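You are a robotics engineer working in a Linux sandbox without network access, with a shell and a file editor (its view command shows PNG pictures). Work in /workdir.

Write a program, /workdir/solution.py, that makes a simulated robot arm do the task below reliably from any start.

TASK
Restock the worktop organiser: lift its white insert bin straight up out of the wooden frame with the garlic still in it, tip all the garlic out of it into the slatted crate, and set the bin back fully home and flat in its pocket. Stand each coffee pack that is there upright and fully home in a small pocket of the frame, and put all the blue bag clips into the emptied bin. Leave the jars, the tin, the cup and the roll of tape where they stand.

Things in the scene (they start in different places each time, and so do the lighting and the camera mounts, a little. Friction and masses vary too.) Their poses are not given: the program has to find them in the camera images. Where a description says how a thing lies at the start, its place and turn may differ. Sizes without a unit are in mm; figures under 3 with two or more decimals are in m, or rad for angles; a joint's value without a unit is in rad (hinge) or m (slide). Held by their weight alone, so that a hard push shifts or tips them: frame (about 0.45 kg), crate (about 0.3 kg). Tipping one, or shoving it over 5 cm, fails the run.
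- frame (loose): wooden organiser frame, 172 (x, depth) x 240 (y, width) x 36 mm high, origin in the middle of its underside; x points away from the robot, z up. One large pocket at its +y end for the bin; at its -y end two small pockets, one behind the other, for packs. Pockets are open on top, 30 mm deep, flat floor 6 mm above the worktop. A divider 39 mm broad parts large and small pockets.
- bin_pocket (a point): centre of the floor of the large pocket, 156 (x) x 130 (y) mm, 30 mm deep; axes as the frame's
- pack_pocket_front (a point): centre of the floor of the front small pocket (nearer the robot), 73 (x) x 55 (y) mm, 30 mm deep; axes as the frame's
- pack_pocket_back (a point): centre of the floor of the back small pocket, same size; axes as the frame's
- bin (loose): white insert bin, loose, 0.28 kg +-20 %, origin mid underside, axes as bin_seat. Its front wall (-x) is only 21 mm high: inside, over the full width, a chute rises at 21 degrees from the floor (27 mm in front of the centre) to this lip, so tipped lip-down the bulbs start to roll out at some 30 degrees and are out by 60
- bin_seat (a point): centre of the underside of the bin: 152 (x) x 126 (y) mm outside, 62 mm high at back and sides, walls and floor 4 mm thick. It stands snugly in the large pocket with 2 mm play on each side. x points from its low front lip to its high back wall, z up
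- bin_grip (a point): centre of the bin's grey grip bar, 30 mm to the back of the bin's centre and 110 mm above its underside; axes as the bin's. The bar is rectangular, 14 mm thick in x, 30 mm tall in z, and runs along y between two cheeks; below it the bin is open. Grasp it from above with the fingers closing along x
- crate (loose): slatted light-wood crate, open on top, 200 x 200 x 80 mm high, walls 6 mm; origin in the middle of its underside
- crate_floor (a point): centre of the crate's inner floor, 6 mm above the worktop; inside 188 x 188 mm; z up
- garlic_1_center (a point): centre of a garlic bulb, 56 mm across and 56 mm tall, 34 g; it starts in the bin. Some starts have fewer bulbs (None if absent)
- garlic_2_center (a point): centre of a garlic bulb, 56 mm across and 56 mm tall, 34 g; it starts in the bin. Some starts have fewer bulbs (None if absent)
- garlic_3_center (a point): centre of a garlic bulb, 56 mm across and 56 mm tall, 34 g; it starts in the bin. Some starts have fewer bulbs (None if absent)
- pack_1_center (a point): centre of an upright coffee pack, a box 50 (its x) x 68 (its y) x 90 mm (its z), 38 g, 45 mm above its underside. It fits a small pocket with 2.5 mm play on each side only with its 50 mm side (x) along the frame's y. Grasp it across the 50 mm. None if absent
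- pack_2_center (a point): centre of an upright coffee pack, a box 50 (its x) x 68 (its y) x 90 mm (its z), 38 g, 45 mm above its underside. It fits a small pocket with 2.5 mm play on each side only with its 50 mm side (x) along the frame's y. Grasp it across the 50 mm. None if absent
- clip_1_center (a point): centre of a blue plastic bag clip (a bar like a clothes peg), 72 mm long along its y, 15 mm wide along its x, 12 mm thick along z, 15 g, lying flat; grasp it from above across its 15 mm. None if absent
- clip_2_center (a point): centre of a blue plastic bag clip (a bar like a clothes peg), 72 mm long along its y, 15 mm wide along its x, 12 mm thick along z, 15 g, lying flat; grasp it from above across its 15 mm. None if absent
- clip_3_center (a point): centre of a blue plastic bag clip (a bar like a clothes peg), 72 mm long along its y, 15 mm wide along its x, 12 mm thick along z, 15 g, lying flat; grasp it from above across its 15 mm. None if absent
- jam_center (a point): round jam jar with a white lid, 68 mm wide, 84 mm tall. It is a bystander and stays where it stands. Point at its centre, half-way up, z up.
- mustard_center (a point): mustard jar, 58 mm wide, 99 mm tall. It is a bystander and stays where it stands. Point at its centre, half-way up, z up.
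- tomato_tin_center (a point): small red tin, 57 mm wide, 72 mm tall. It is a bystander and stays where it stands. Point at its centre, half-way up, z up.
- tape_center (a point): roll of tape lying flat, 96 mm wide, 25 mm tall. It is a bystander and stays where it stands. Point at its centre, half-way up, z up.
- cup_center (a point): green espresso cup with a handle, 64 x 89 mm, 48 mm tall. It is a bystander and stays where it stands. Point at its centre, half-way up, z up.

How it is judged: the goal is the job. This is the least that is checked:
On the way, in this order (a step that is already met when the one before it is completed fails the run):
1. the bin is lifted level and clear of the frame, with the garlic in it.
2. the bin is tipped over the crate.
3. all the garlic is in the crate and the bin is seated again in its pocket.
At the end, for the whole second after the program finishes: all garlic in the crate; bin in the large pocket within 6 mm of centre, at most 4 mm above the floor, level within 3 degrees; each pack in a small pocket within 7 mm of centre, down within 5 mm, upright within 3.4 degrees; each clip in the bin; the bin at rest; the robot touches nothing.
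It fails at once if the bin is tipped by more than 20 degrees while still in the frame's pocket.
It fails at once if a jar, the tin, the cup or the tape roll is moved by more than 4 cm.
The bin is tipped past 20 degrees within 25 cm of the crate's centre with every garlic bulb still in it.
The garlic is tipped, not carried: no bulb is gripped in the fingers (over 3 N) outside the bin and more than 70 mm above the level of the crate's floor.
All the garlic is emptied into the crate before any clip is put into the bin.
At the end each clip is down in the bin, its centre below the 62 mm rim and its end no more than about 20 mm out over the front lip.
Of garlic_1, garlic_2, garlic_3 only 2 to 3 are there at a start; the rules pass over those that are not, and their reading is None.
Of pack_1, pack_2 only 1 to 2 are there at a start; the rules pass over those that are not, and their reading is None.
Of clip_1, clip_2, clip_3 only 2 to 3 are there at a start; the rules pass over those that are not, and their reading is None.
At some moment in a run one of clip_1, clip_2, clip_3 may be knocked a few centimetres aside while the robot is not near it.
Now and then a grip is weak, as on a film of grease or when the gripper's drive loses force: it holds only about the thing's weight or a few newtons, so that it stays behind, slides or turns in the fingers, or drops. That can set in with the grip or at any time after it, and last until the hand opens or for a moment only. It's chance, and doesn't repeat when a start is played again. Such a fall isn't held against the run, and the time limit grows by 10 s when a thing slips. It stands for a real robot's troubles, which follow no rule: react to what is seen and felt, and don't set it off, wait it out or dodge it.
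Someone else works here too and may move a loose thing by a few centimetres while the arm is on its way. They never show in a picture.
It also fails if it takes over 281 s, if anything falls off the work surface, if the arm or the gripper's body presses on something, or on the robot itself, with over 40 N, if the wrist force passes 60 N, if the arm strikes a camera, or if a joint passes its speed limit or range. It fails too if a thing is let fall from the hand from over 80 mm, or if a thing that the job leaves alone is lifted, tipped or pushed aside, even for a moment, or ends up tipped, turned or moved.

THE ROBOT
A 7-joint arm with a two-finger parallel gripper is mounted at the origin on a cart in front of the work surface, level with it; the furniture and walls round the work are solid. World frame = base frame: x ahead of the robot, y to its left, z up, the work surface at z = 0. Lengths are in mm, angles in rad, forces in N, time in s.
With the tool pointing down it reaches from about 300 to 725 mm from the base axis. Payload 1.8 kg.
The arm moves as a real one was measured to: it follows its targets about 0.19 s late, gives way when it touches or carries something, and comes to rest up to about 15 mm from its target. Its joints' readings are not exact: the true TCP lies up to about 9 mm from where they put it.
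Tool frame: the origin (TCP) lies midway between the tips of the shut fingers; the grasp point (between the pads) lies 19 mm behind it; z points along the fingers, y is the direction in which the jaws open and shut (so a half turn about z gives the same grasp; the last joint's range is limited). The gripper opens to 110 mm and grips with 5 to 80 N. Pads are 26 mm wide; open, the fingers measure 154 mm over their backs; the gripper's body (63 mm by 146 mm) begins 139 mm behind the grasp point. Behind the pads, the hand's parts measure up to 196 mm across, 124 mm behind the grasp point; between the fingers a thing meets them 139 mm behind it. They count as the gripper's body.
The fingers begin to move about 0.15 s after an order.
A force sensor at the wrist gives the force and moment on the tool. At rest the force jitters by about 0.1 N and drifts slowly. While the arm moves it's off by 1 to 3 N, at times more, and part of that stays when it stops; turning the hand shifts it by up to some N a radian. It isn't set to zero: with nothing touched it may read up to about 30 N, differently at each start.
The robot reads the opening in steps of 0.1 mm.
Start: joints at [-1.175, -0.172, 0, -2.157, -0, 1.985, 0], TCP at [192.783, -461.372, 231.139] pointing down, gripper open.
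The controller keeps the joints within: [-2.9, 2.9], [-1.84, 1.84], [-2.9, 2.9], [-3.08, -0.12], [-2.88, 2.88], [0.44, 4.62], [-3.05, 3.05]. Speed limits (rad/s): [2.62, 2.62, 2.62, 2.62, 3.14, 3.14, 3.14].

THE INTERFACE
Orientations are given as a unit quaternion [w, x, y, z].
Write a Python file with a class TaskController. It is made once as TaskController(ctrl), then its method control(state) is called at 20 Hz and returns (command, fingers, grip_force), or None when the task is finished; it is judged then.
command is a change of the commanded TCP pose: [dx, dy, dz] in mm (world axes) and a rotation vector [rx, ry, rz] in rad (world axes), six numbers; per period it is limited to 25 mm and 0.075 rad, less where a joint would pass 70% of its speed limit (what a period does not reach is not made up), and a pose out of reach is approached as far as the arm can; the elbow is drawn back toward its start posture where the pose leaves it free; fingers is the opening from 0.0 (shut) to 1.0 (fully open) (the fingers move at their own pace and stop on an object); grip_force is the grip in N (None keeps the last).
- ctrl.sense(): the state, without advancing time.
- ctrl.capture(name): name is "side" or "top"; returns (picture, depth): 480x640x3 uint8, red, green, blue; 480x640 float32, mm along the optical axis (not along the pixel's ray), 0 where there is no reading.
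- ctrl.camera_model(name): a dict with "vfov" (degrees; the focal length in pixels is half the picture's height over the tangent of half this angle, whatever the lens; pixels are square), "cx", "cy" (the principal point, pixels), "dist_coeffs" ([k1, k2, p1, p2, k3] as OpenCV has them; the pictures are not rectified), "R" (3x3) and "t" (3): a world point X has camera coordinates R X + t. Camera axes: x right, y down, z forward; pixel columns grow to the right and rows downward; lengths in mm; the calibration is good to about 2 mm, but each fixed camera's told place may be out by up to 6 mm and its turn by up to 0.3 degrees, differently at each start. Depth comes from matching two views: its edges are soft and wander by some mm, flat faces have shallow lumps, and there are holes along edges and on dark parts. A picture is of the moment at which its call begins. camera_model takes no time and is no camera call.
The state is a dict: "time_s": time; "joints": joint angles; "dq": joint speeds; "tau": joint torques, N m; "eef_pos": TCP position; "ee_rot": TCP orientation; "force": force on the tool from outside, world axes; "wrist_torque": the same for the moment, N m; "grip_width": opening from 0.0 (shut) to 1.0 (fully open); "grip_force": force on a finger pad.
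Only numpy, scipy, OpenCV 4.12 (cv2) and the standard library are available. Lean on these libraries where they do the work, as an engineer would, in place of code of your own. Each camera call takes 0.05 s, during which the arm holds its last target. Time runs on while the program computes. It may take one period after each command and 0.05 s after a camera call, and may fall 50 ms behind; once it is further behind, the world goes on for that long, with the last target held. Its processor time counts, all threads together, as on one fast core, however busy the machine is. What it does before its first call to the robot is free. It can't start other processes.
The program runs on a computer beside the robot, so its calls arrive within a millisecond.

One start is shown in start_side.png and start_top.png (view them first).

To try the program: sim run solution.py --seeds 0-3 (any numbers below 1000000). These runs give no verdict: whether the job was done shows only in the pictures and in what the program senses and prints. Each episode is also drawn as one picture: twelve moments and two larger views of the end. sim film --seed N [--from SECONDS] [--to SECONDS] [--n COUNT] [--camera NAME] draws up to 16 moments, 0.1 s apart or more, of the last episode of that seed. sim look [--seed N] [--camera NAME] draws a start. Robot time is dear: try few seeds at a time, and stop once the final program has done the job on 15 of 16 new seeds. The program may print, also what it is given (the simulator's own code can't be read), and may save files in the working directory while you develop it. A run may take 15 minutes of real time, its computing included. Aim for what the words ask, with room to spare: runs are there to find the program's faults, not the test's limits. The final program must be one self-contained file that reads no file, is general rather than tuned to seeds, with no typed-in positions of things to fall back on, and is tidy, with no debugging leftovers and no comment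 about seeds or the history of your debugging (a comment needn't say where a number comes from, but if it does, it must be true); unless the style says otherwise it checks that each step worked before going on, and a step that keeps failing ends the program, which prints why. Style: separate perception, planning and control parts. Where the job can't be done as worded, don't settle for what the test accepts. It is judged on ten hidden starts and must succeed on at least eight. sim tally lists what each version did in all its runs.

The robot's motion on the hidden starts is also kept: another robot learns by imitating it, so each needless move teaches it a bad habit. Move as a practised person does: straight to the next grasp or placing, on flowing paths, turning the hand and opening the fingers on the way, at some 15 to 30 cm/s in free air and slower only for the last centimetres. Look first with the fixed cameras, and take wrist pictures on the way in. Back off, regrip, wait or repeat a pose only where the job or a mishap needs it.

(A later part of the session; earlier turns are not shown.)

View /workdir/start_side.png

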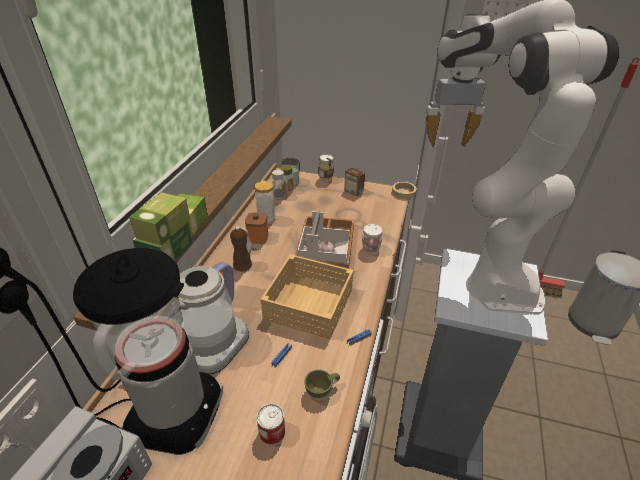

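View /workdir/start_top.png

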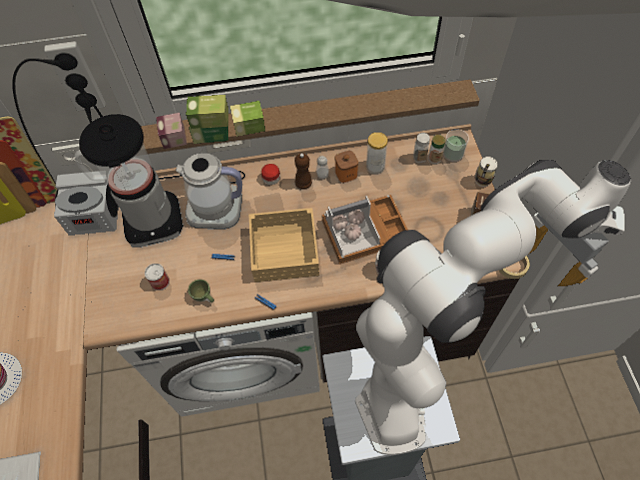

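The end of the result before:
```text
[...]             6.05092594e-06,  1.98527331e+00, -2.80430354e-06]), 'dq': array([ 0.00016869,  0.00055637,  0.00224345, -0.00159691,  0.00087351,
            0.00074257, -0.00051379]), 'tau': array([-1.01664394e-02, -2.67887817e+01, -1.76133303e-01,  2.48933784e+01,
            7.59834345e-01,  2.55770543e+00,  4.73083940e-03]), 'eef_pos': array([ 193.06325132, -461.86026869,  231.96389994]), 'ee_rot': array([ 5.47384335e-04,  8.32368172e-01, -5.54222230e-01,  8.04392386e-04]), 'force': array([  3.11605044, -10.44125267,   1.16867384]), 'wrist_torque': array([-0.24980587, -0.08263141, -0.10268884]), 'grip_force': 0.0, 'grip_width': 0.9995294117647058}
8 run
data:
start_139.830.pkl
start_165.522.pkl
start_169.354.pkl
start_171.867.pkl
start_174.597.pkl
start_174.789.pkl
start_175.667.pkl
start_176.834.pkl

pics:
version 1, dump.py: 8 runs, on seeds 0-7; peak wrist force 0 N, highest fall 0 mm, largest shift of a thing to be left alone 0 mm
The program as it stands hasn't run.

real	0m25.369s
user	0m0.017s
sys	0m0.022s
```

```bash
cd /workdir/data; i=0; for k in 175.667 174.789 176.834 165.522 174.597 169.354 139.830 171.867; do mv start_$k.pkl s$i.pkl; i=$((i+1)); done; cd ..
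cat > viz.py <<'E'
import numpy as np, cv2, pickle
def cloud(m,depth):
    f=240/np.tan(np.radians(m['vfov'])/2)
    K=np.array([[f,0,m['cx']],[0,f,m['cy']],[0,0,1]])
    u,v=np.meshgrid(np.arange(640.),np.arange(480.))
    r=cv2.undistortPoints(np.stack([u,v],-1).reshape(-1,1,2),K,m['dist_coeffs']).reshape(480,640,2)
    P=np.dstack([r,np.ones((480,640))])*depth[...,None]
    return (P-m['t'])@m['R']
def proj(m,X):
    f=240/np.tan(np.radians(m['vfov'])/2)
    c=X@m['R'].T+m['t']; x=c[...,:2]/c[...,2:]
    x=x*(1+m['dist_coeffs'][0]*(x**2).sum(-1,keepdims=True))
    return x*f+[m['cx'],m['cy']]
def ortho(m,img,dep,sc=0.7):
    P=cloud(m,dep); ok=(dep>0)&(P[...,2]<330)
    P=P[ok];C=img[ok]; o=np.argsort(P[:,2]);P=P[o];C=C[o]
    W,H=int(1400*sc),int(700*sc)
    a=np.zeros((H,W,3),np.uint8);b=a.copy()
    u=((700-P[:,1])*sc).astype(int);v=((900-P[:,0])*sc).astype(int)
    k=(u>=0)&(u<W-1)&(v>=0)&(v<H-1)
    col=cv2.applyColorMap(np.clip((P[:,2]+15)*1.7,0,255).astype(np.uint8),cv2.COLORMAP_TURBO)[:,0]
    for du in(0,1):
      for dv in (0,1):
        a[v[k]+dv,u[k]+du]=C[k][:,::-1];b[v[k]+dv,u[k]+du]=col[k]
    return np.hstack([a,b])
if __name__=='__main__':
    D=[pickle.load(open(f'data/s{i}.pkl','rb')) for i in range(8)]
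    t=[cv2.resize(d['top'][0][0][110:350,70:570,::-1],None,fx=2,fy=2,interpolation=cv2.INTER_CUBIC) for d in D]
    cv2.imwrite('a.png',np.vstack([np.hstack(t[i:i+2]) for i in range(0,8,2)]))
    t=[cv2.resize(d['side'][0][0][140:480,200:450,::-1],None,fx=2,fy=2,interpolation=cv2.INTER_CUBIC) for d in D]
    cv2.imwrite('b.png',np.vstack([np.hstack(t[i:i+4]) for i in range(0,8,4)]))
    d=D[1]
    cv2.imwrite('c.png',np.vstack([ortho(d[n+'_m'],*d[n][0]) for n in('top','side')]))
    for n in('top','side'): print(-d[n+'_m']['R'].T@d[n+'_m']['t'])
E
python3 viz.py
```

View /workdir/a.png

View /workdir/b.png

View /workdir/c.png

```text
[-392.475525    235.70867189 1558.82086153]
[ 242.91796874 1073.42977015  956.72956466]
```

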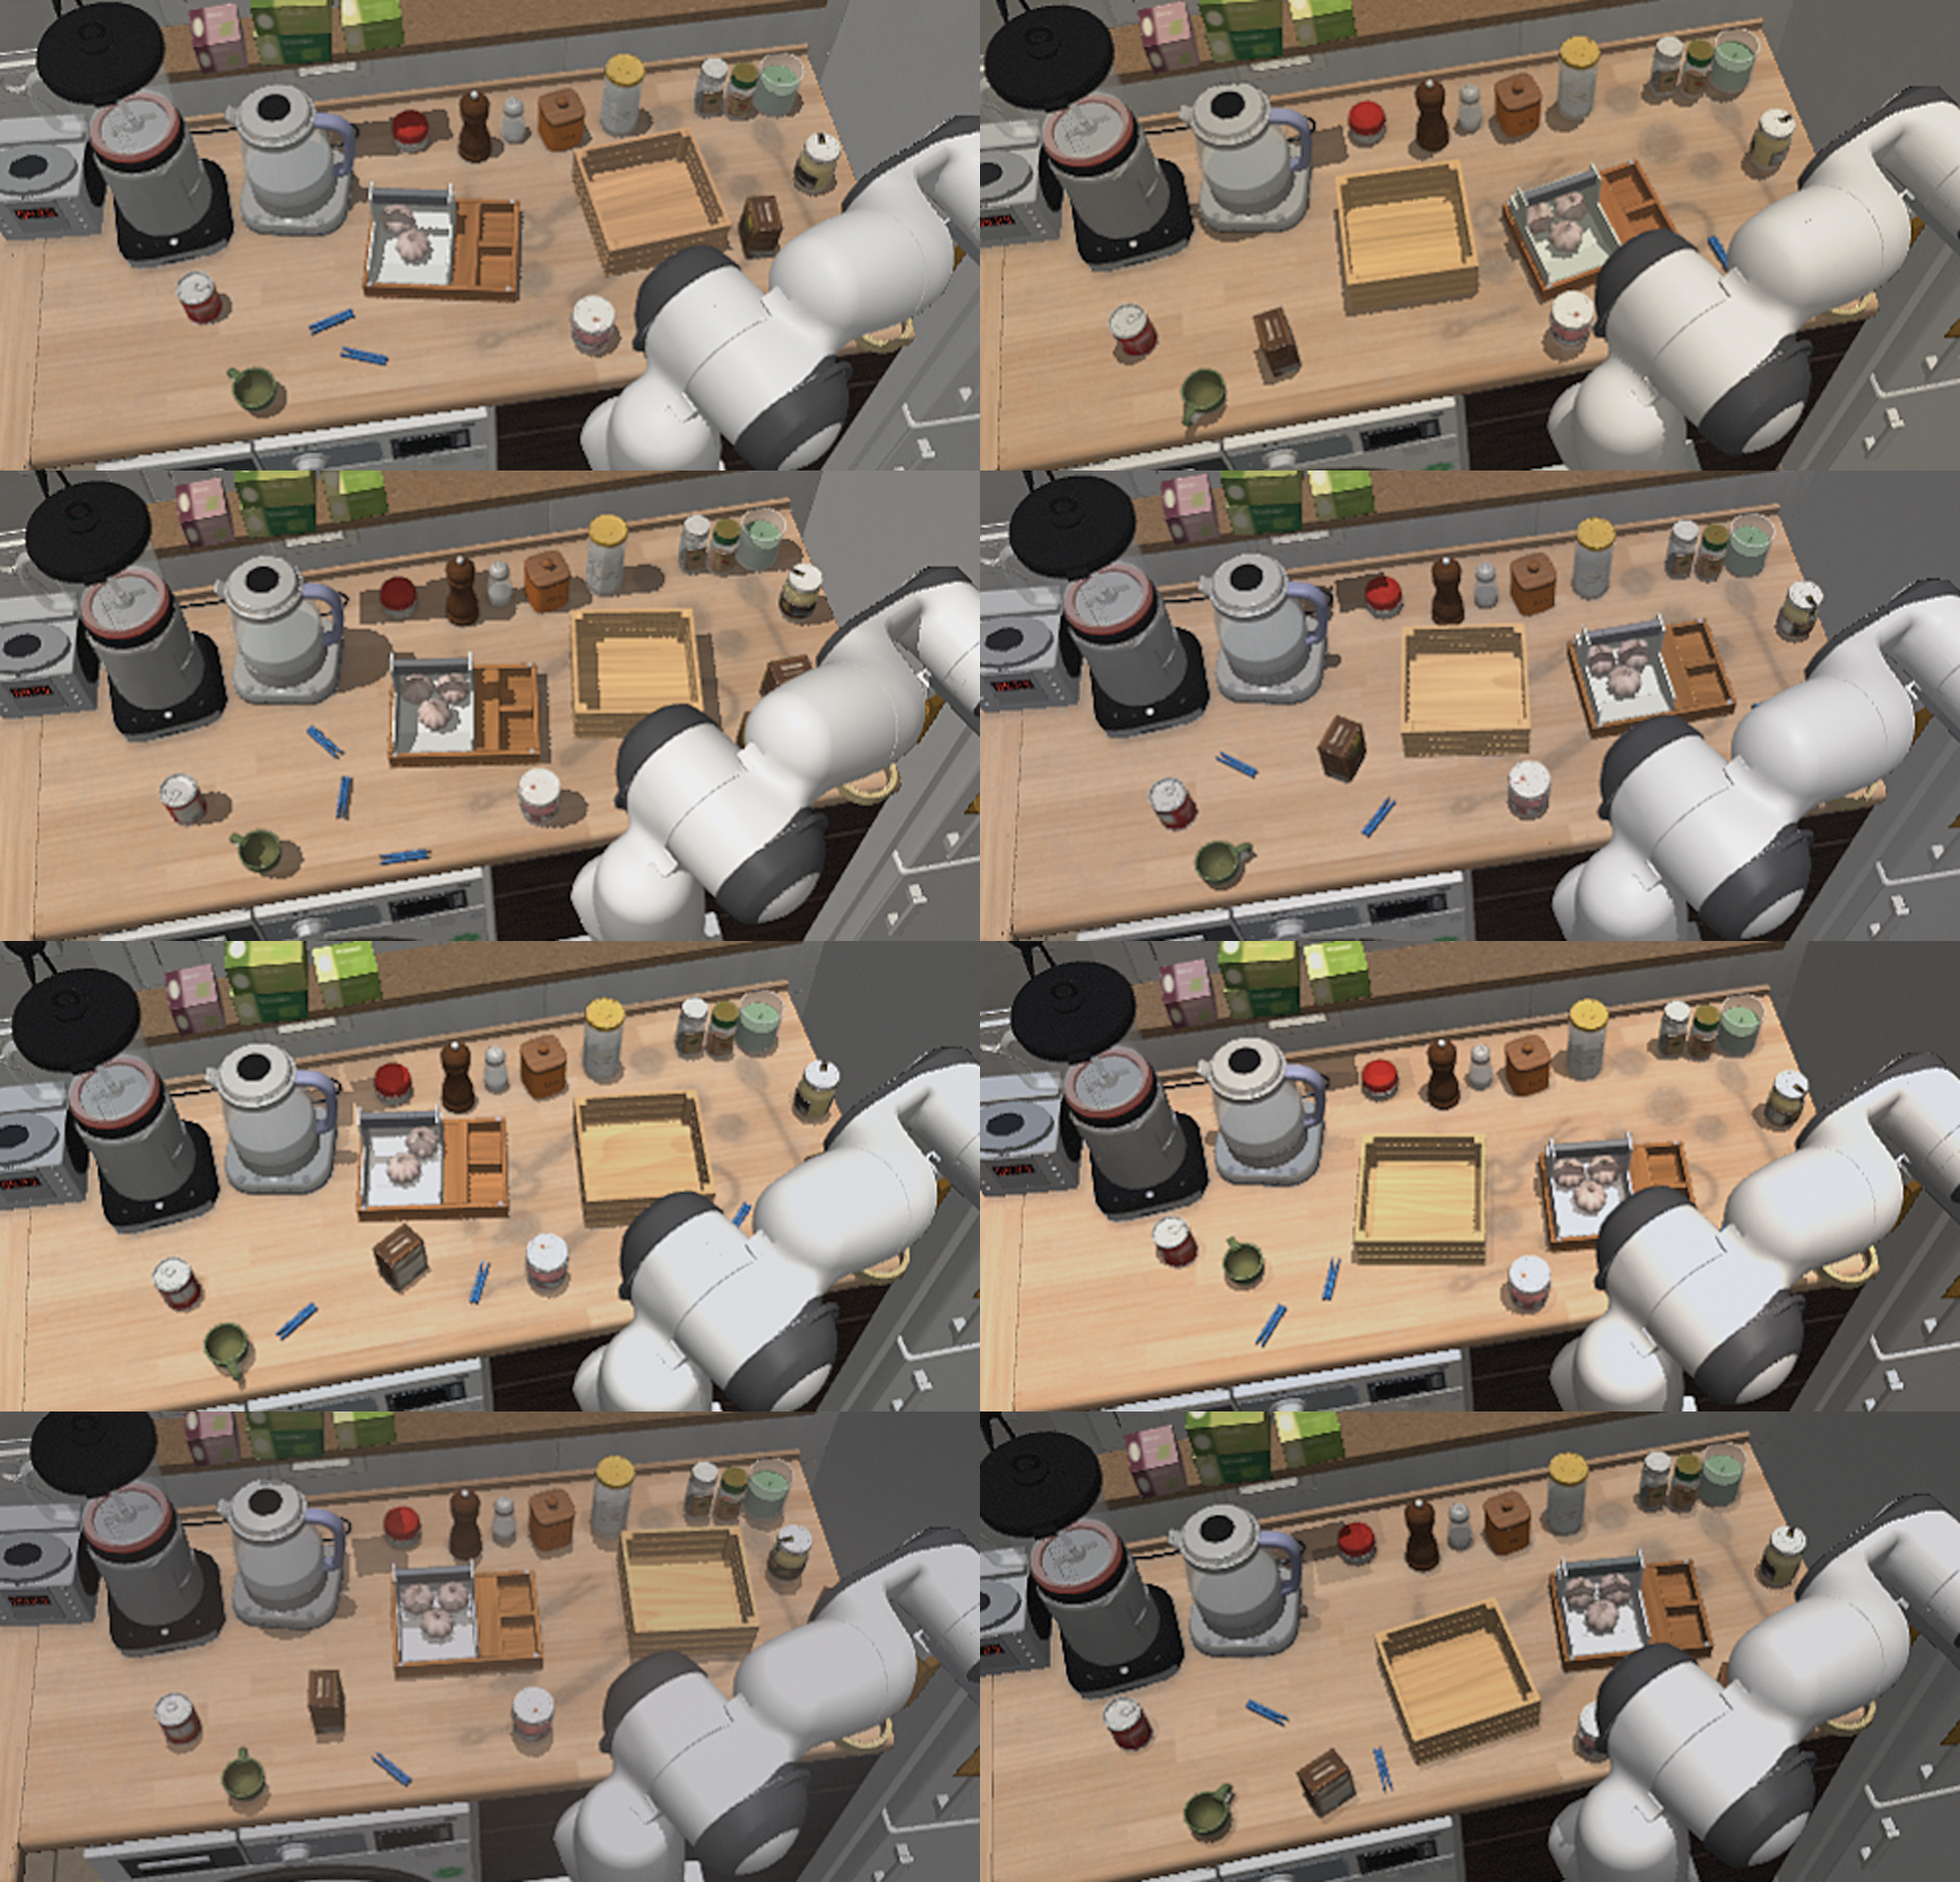

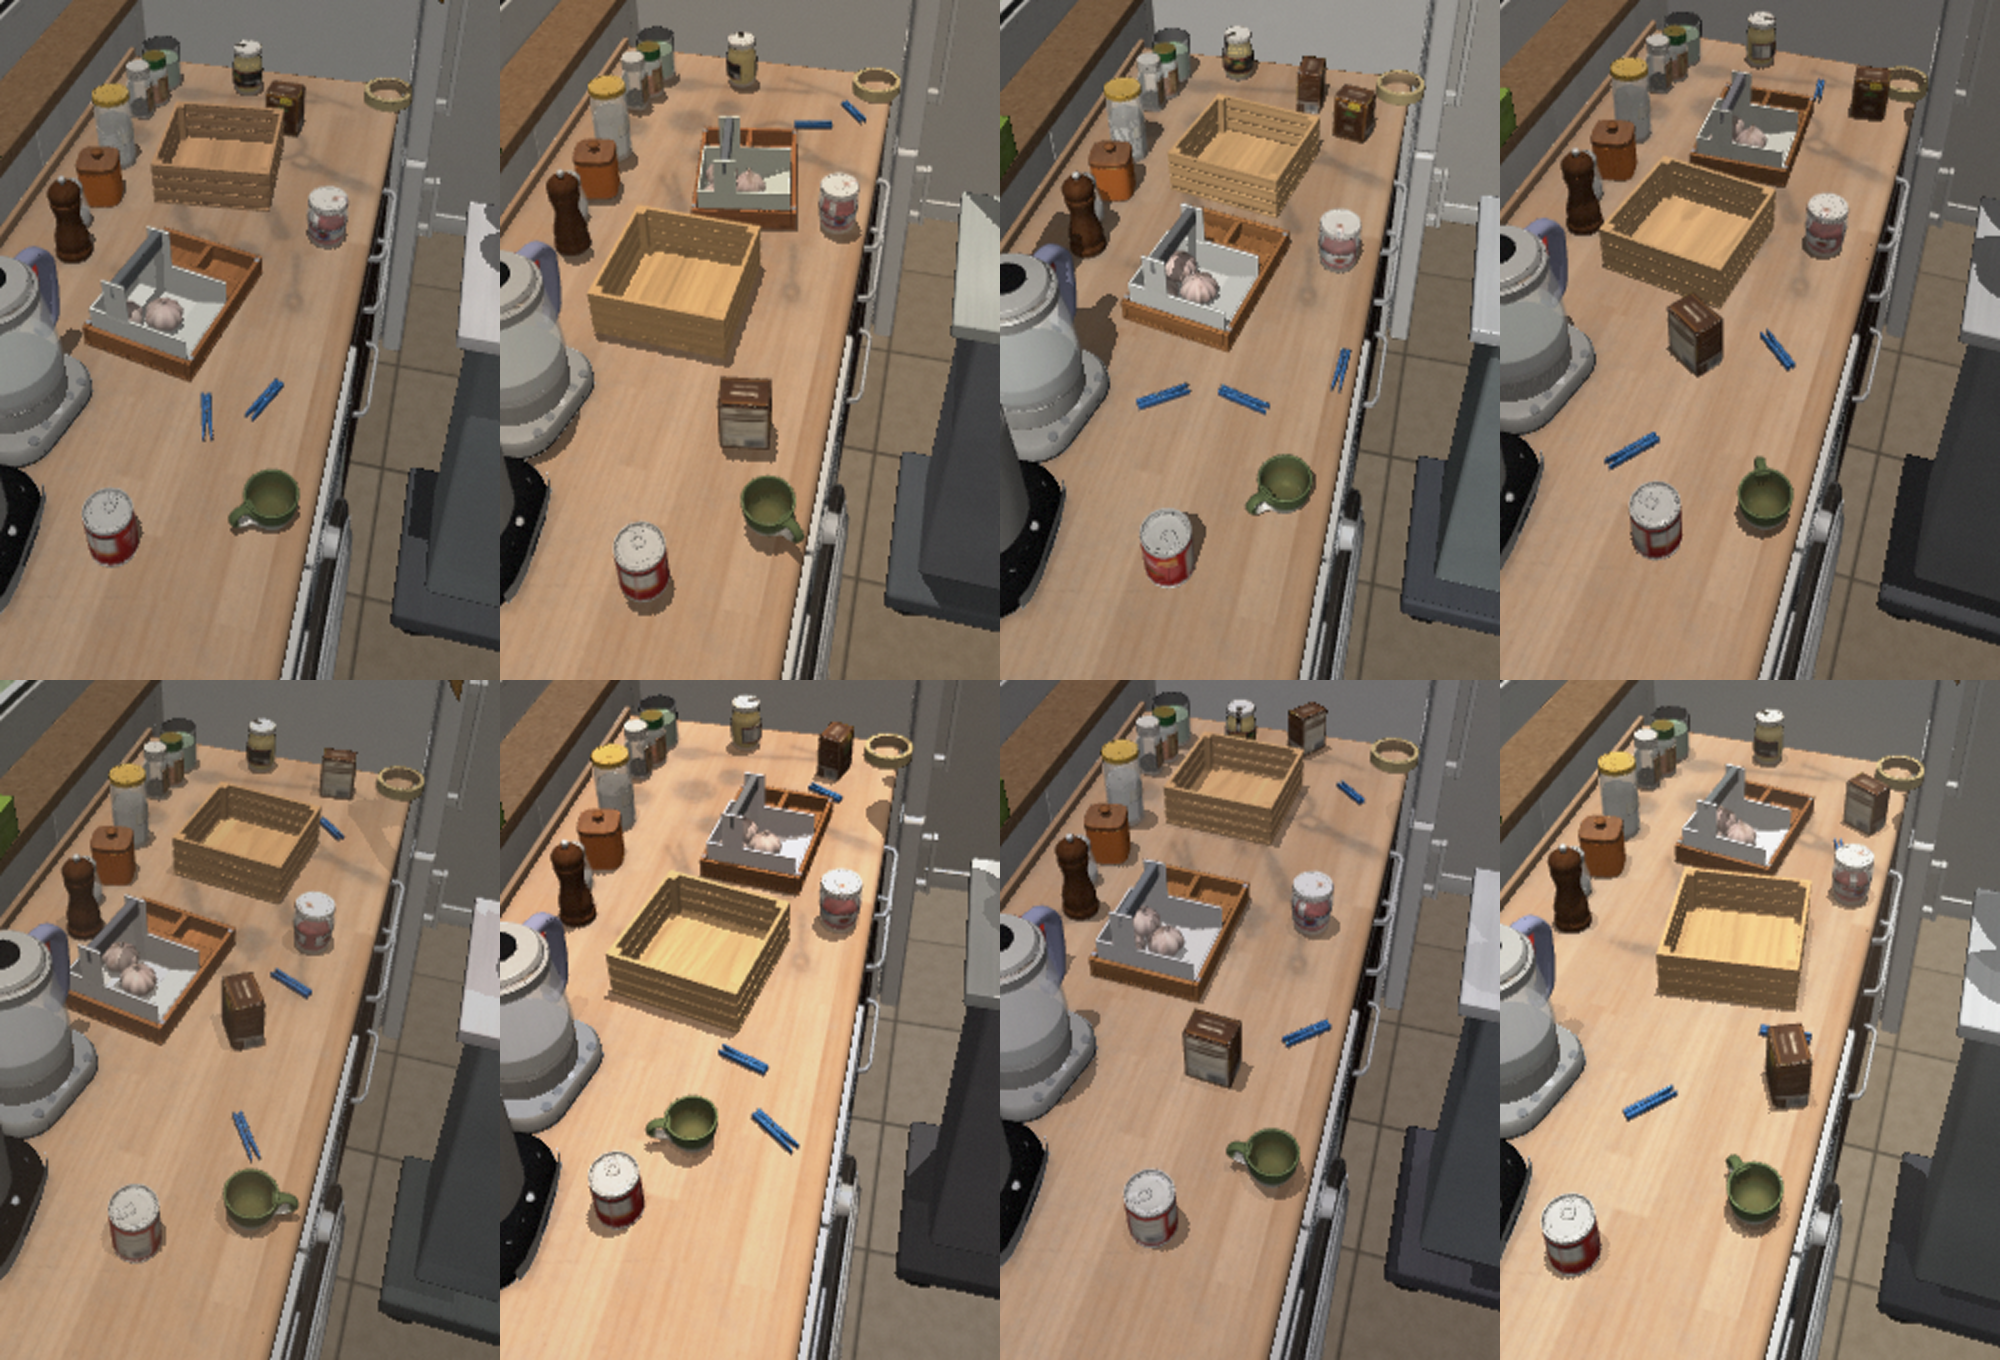

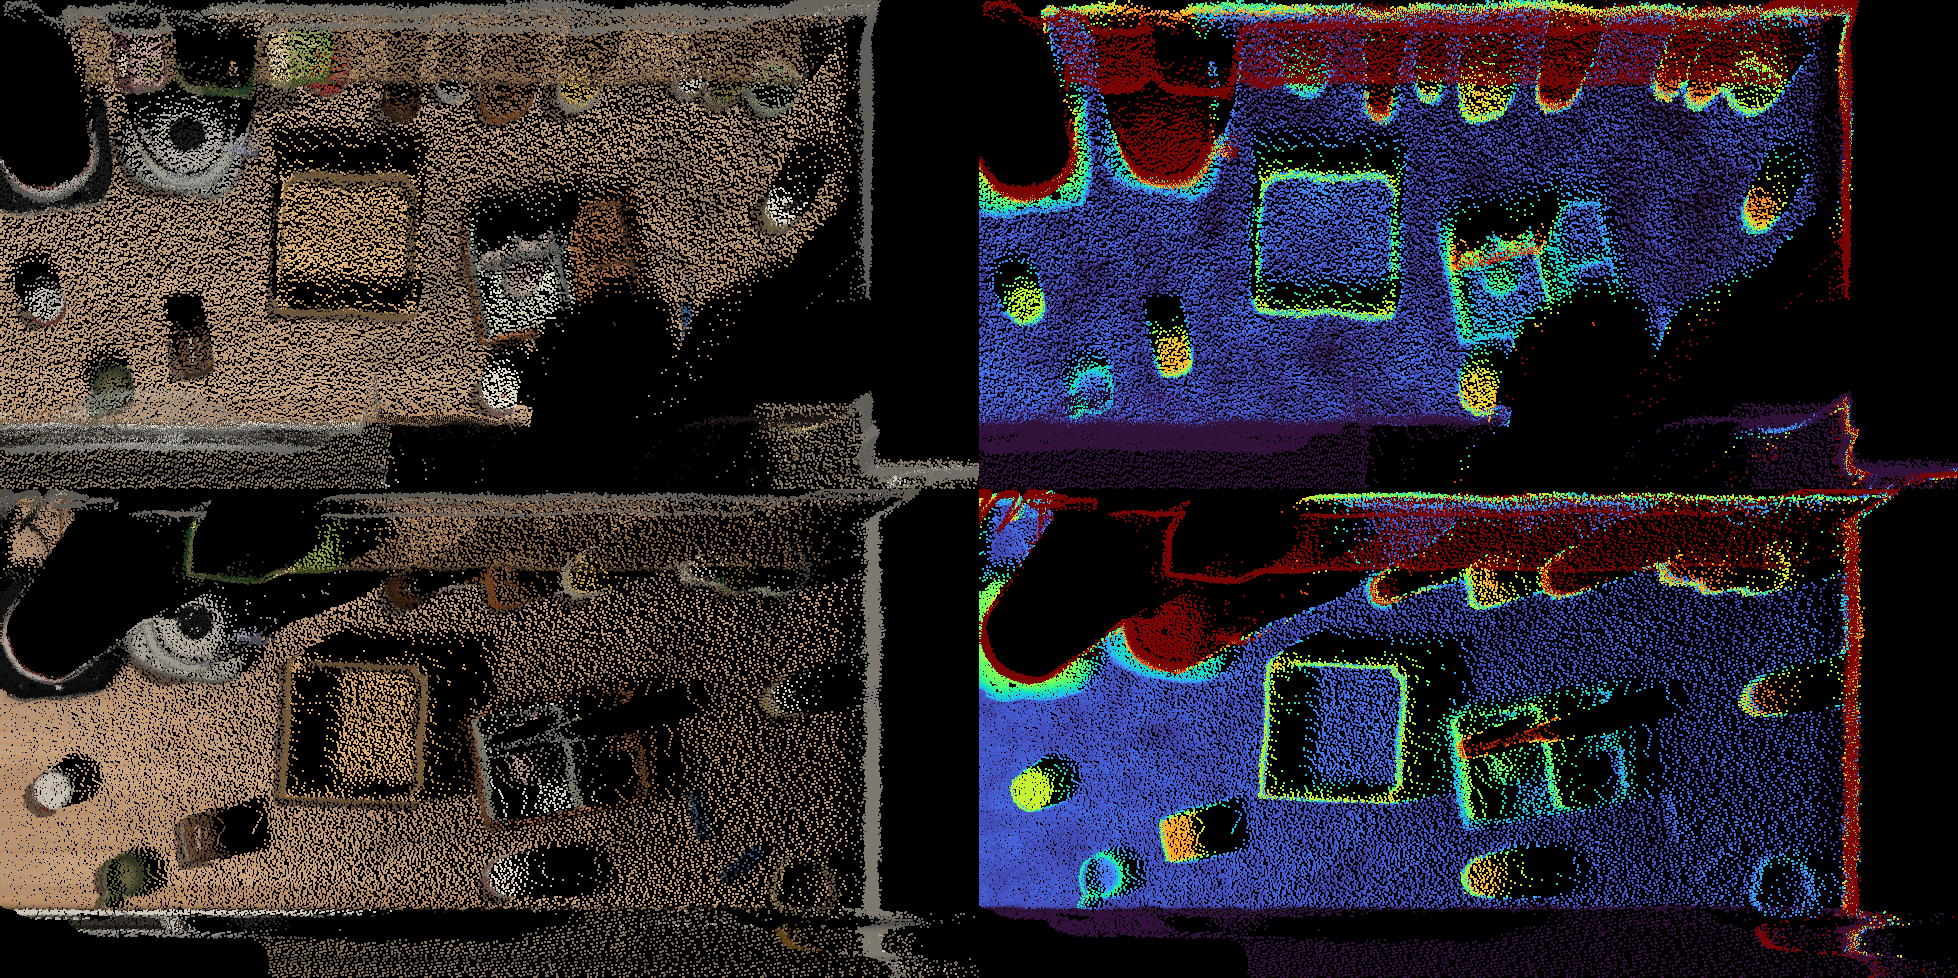

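```bash
cd /workdir; cat > v2.py <<'E'
from viz import *
D=[pickle.load(open(f'data/s{i}.pkl','rb')) for i in range(8)]
def crop(d,n,X,r=55,s=8,k=0):
    u,v=proj(d[n+'_m'],np.array(X,float)).astype(int)
    u=min(max(u,r),640-r);v=min(max(v,r),480-r)
    im=d[n][k][0][v-r:v+r,u-r:u+r,::-1]
    z=cloud(d[n+'_m'],d[n][k][1])[v-r:v+r,u-r:u+r,2]
    zc=cv2.applyColorMap(np.clip((z+15)*1.7,0,255).astype(np.uint8),cv2.COLORMAP_TURBO); zc[d[n][k][1][v-r:v+r,u-r:u+r]==0]=0
    return [cv2.resize(x,None,fx=s,fy=s,interpolation=cv2.INTER_NEAREST) for x in(im,zc)]
d=D[4]
cv2.imwrite('a.png',np.vstack([np.hstack(crop(d,'top',[540,150,40],60)),np.hstack(crop(d,'side',[540,170,40],60))]))
for d in D:
  for n in('top','side'):
    a=[x[1] for x in d[n]]; P=cloud(d[n+'_m'],a[0])
    k=(abs(P[...,2])<15)&(P[...,0]>320)&(P[...,0]<700)&(abs(P[...,1]-50)<500)&(a[1]>0)
    A=np.c_[P[k][:,:2]-[500,0],np.ones(k.sum())];z=P[k][:,2]
    c=np.linalg.lstsq(A,z,rcond=None)[0]
    for _ in range(3):
        w=abs(z-A@c)<4; c=np.linalg.lstsq(A[w],z[w],rcond=None)[0]
    print(n,c.round(4),'res',np.std((z-A@c)[w]).round(2),'temporal',np.std((a[0]-a[1])[k])/1.41,'img',np.std(d[n][0][0][k].astype(float)-d[n][1][0][k])/1.41)
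d=D[4]
cv2.imwrite('b.png',np.hstack([crop(d,'side',[193,-461,330],60)[0],crop(d,'top',[193,-461,330],60)[0]]))
E
python3 v2.py; sim look --seed 4; sim look --seed 4 --camera xx; ls pics
```

View /workdir/a.png

View /workdir/b.png

```text
top [ 3.5000e-03 -2.1000e-03  2.4559e+00] res 2.21 temporal 5.0681243 img 0.7782481851598806
side [ 1.0000e-04  7.0000e-04 -7.2988e+00] res 1.99 temporal 3.2720249 img 0.9349855205449544
top [ 2.1000e-03  4.6000e-03 -3.6284e+00] res 2.21 temporal 5.021547 img 0.7908338112574774
side [ 0.0025 -0.0012  0.4662] res 1.99 temporal 3.40624 img 0.9018196409186252
top [ 6.6000e-03 -8.0000e-04  4.3858e+00] res 2.22 temporal 4.9700537 img 0.777778939031964
side [ 0.0048  0.0024 -2.1839] res 1.95 temporal 3.2132561 img 0.9214242874879114
top [ 1.8000e-03 -4.4000e-03  5.3038e+00] res 2.2 temporal 5.0381145 img 0.7542608291304321
side [ 1.6000e-03 -6.0000e-03  5.4884e+00] res 1.95 temporal 3.0915203 img 0.9017846086292999
top [ 1.780e-02  1.500e-03 -8.959e+00] res 2.19 temporal 4.8934445 img 0.7319116946250062
side [ 2.4000e-03  1.0000e-03 -7.1503e+00] res 1.94 temporal 3.367744 img 0.906600593895303
top [ 5.0000e-04  9.0000e-04 -2.3107e+00] res 2.19 temporal 5.1088457 img 0.7053725580740775
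side [ 3.9000e-03  9.0000e-04 -3.0147e+00] res 1.94 temporal 3.2930753 img 0.8228175112616858
top [ 7.6000e-03 -5.1000e-03  6.2101e+00] res 2.22 temporal 4.87256 img 0.7659956423287402
side [ 5.9000e-03 -1.5000e-03  3.0729e+00] res 1.93 temporal 3.199361 img 0.8955552905394873
top [ 8.0000e-03 -5.0000e-04  4.8887e+00] res 2.22 temporal 4.7103972 img 0.7662085019327827
side [-0.0035 -0.0017 -1.5943] res 1.93 temporal 3.0765 img 0.8071875255351766
picture: /workdir/pics/look_1.png
look_1.png
refused: cameras: side, top
```

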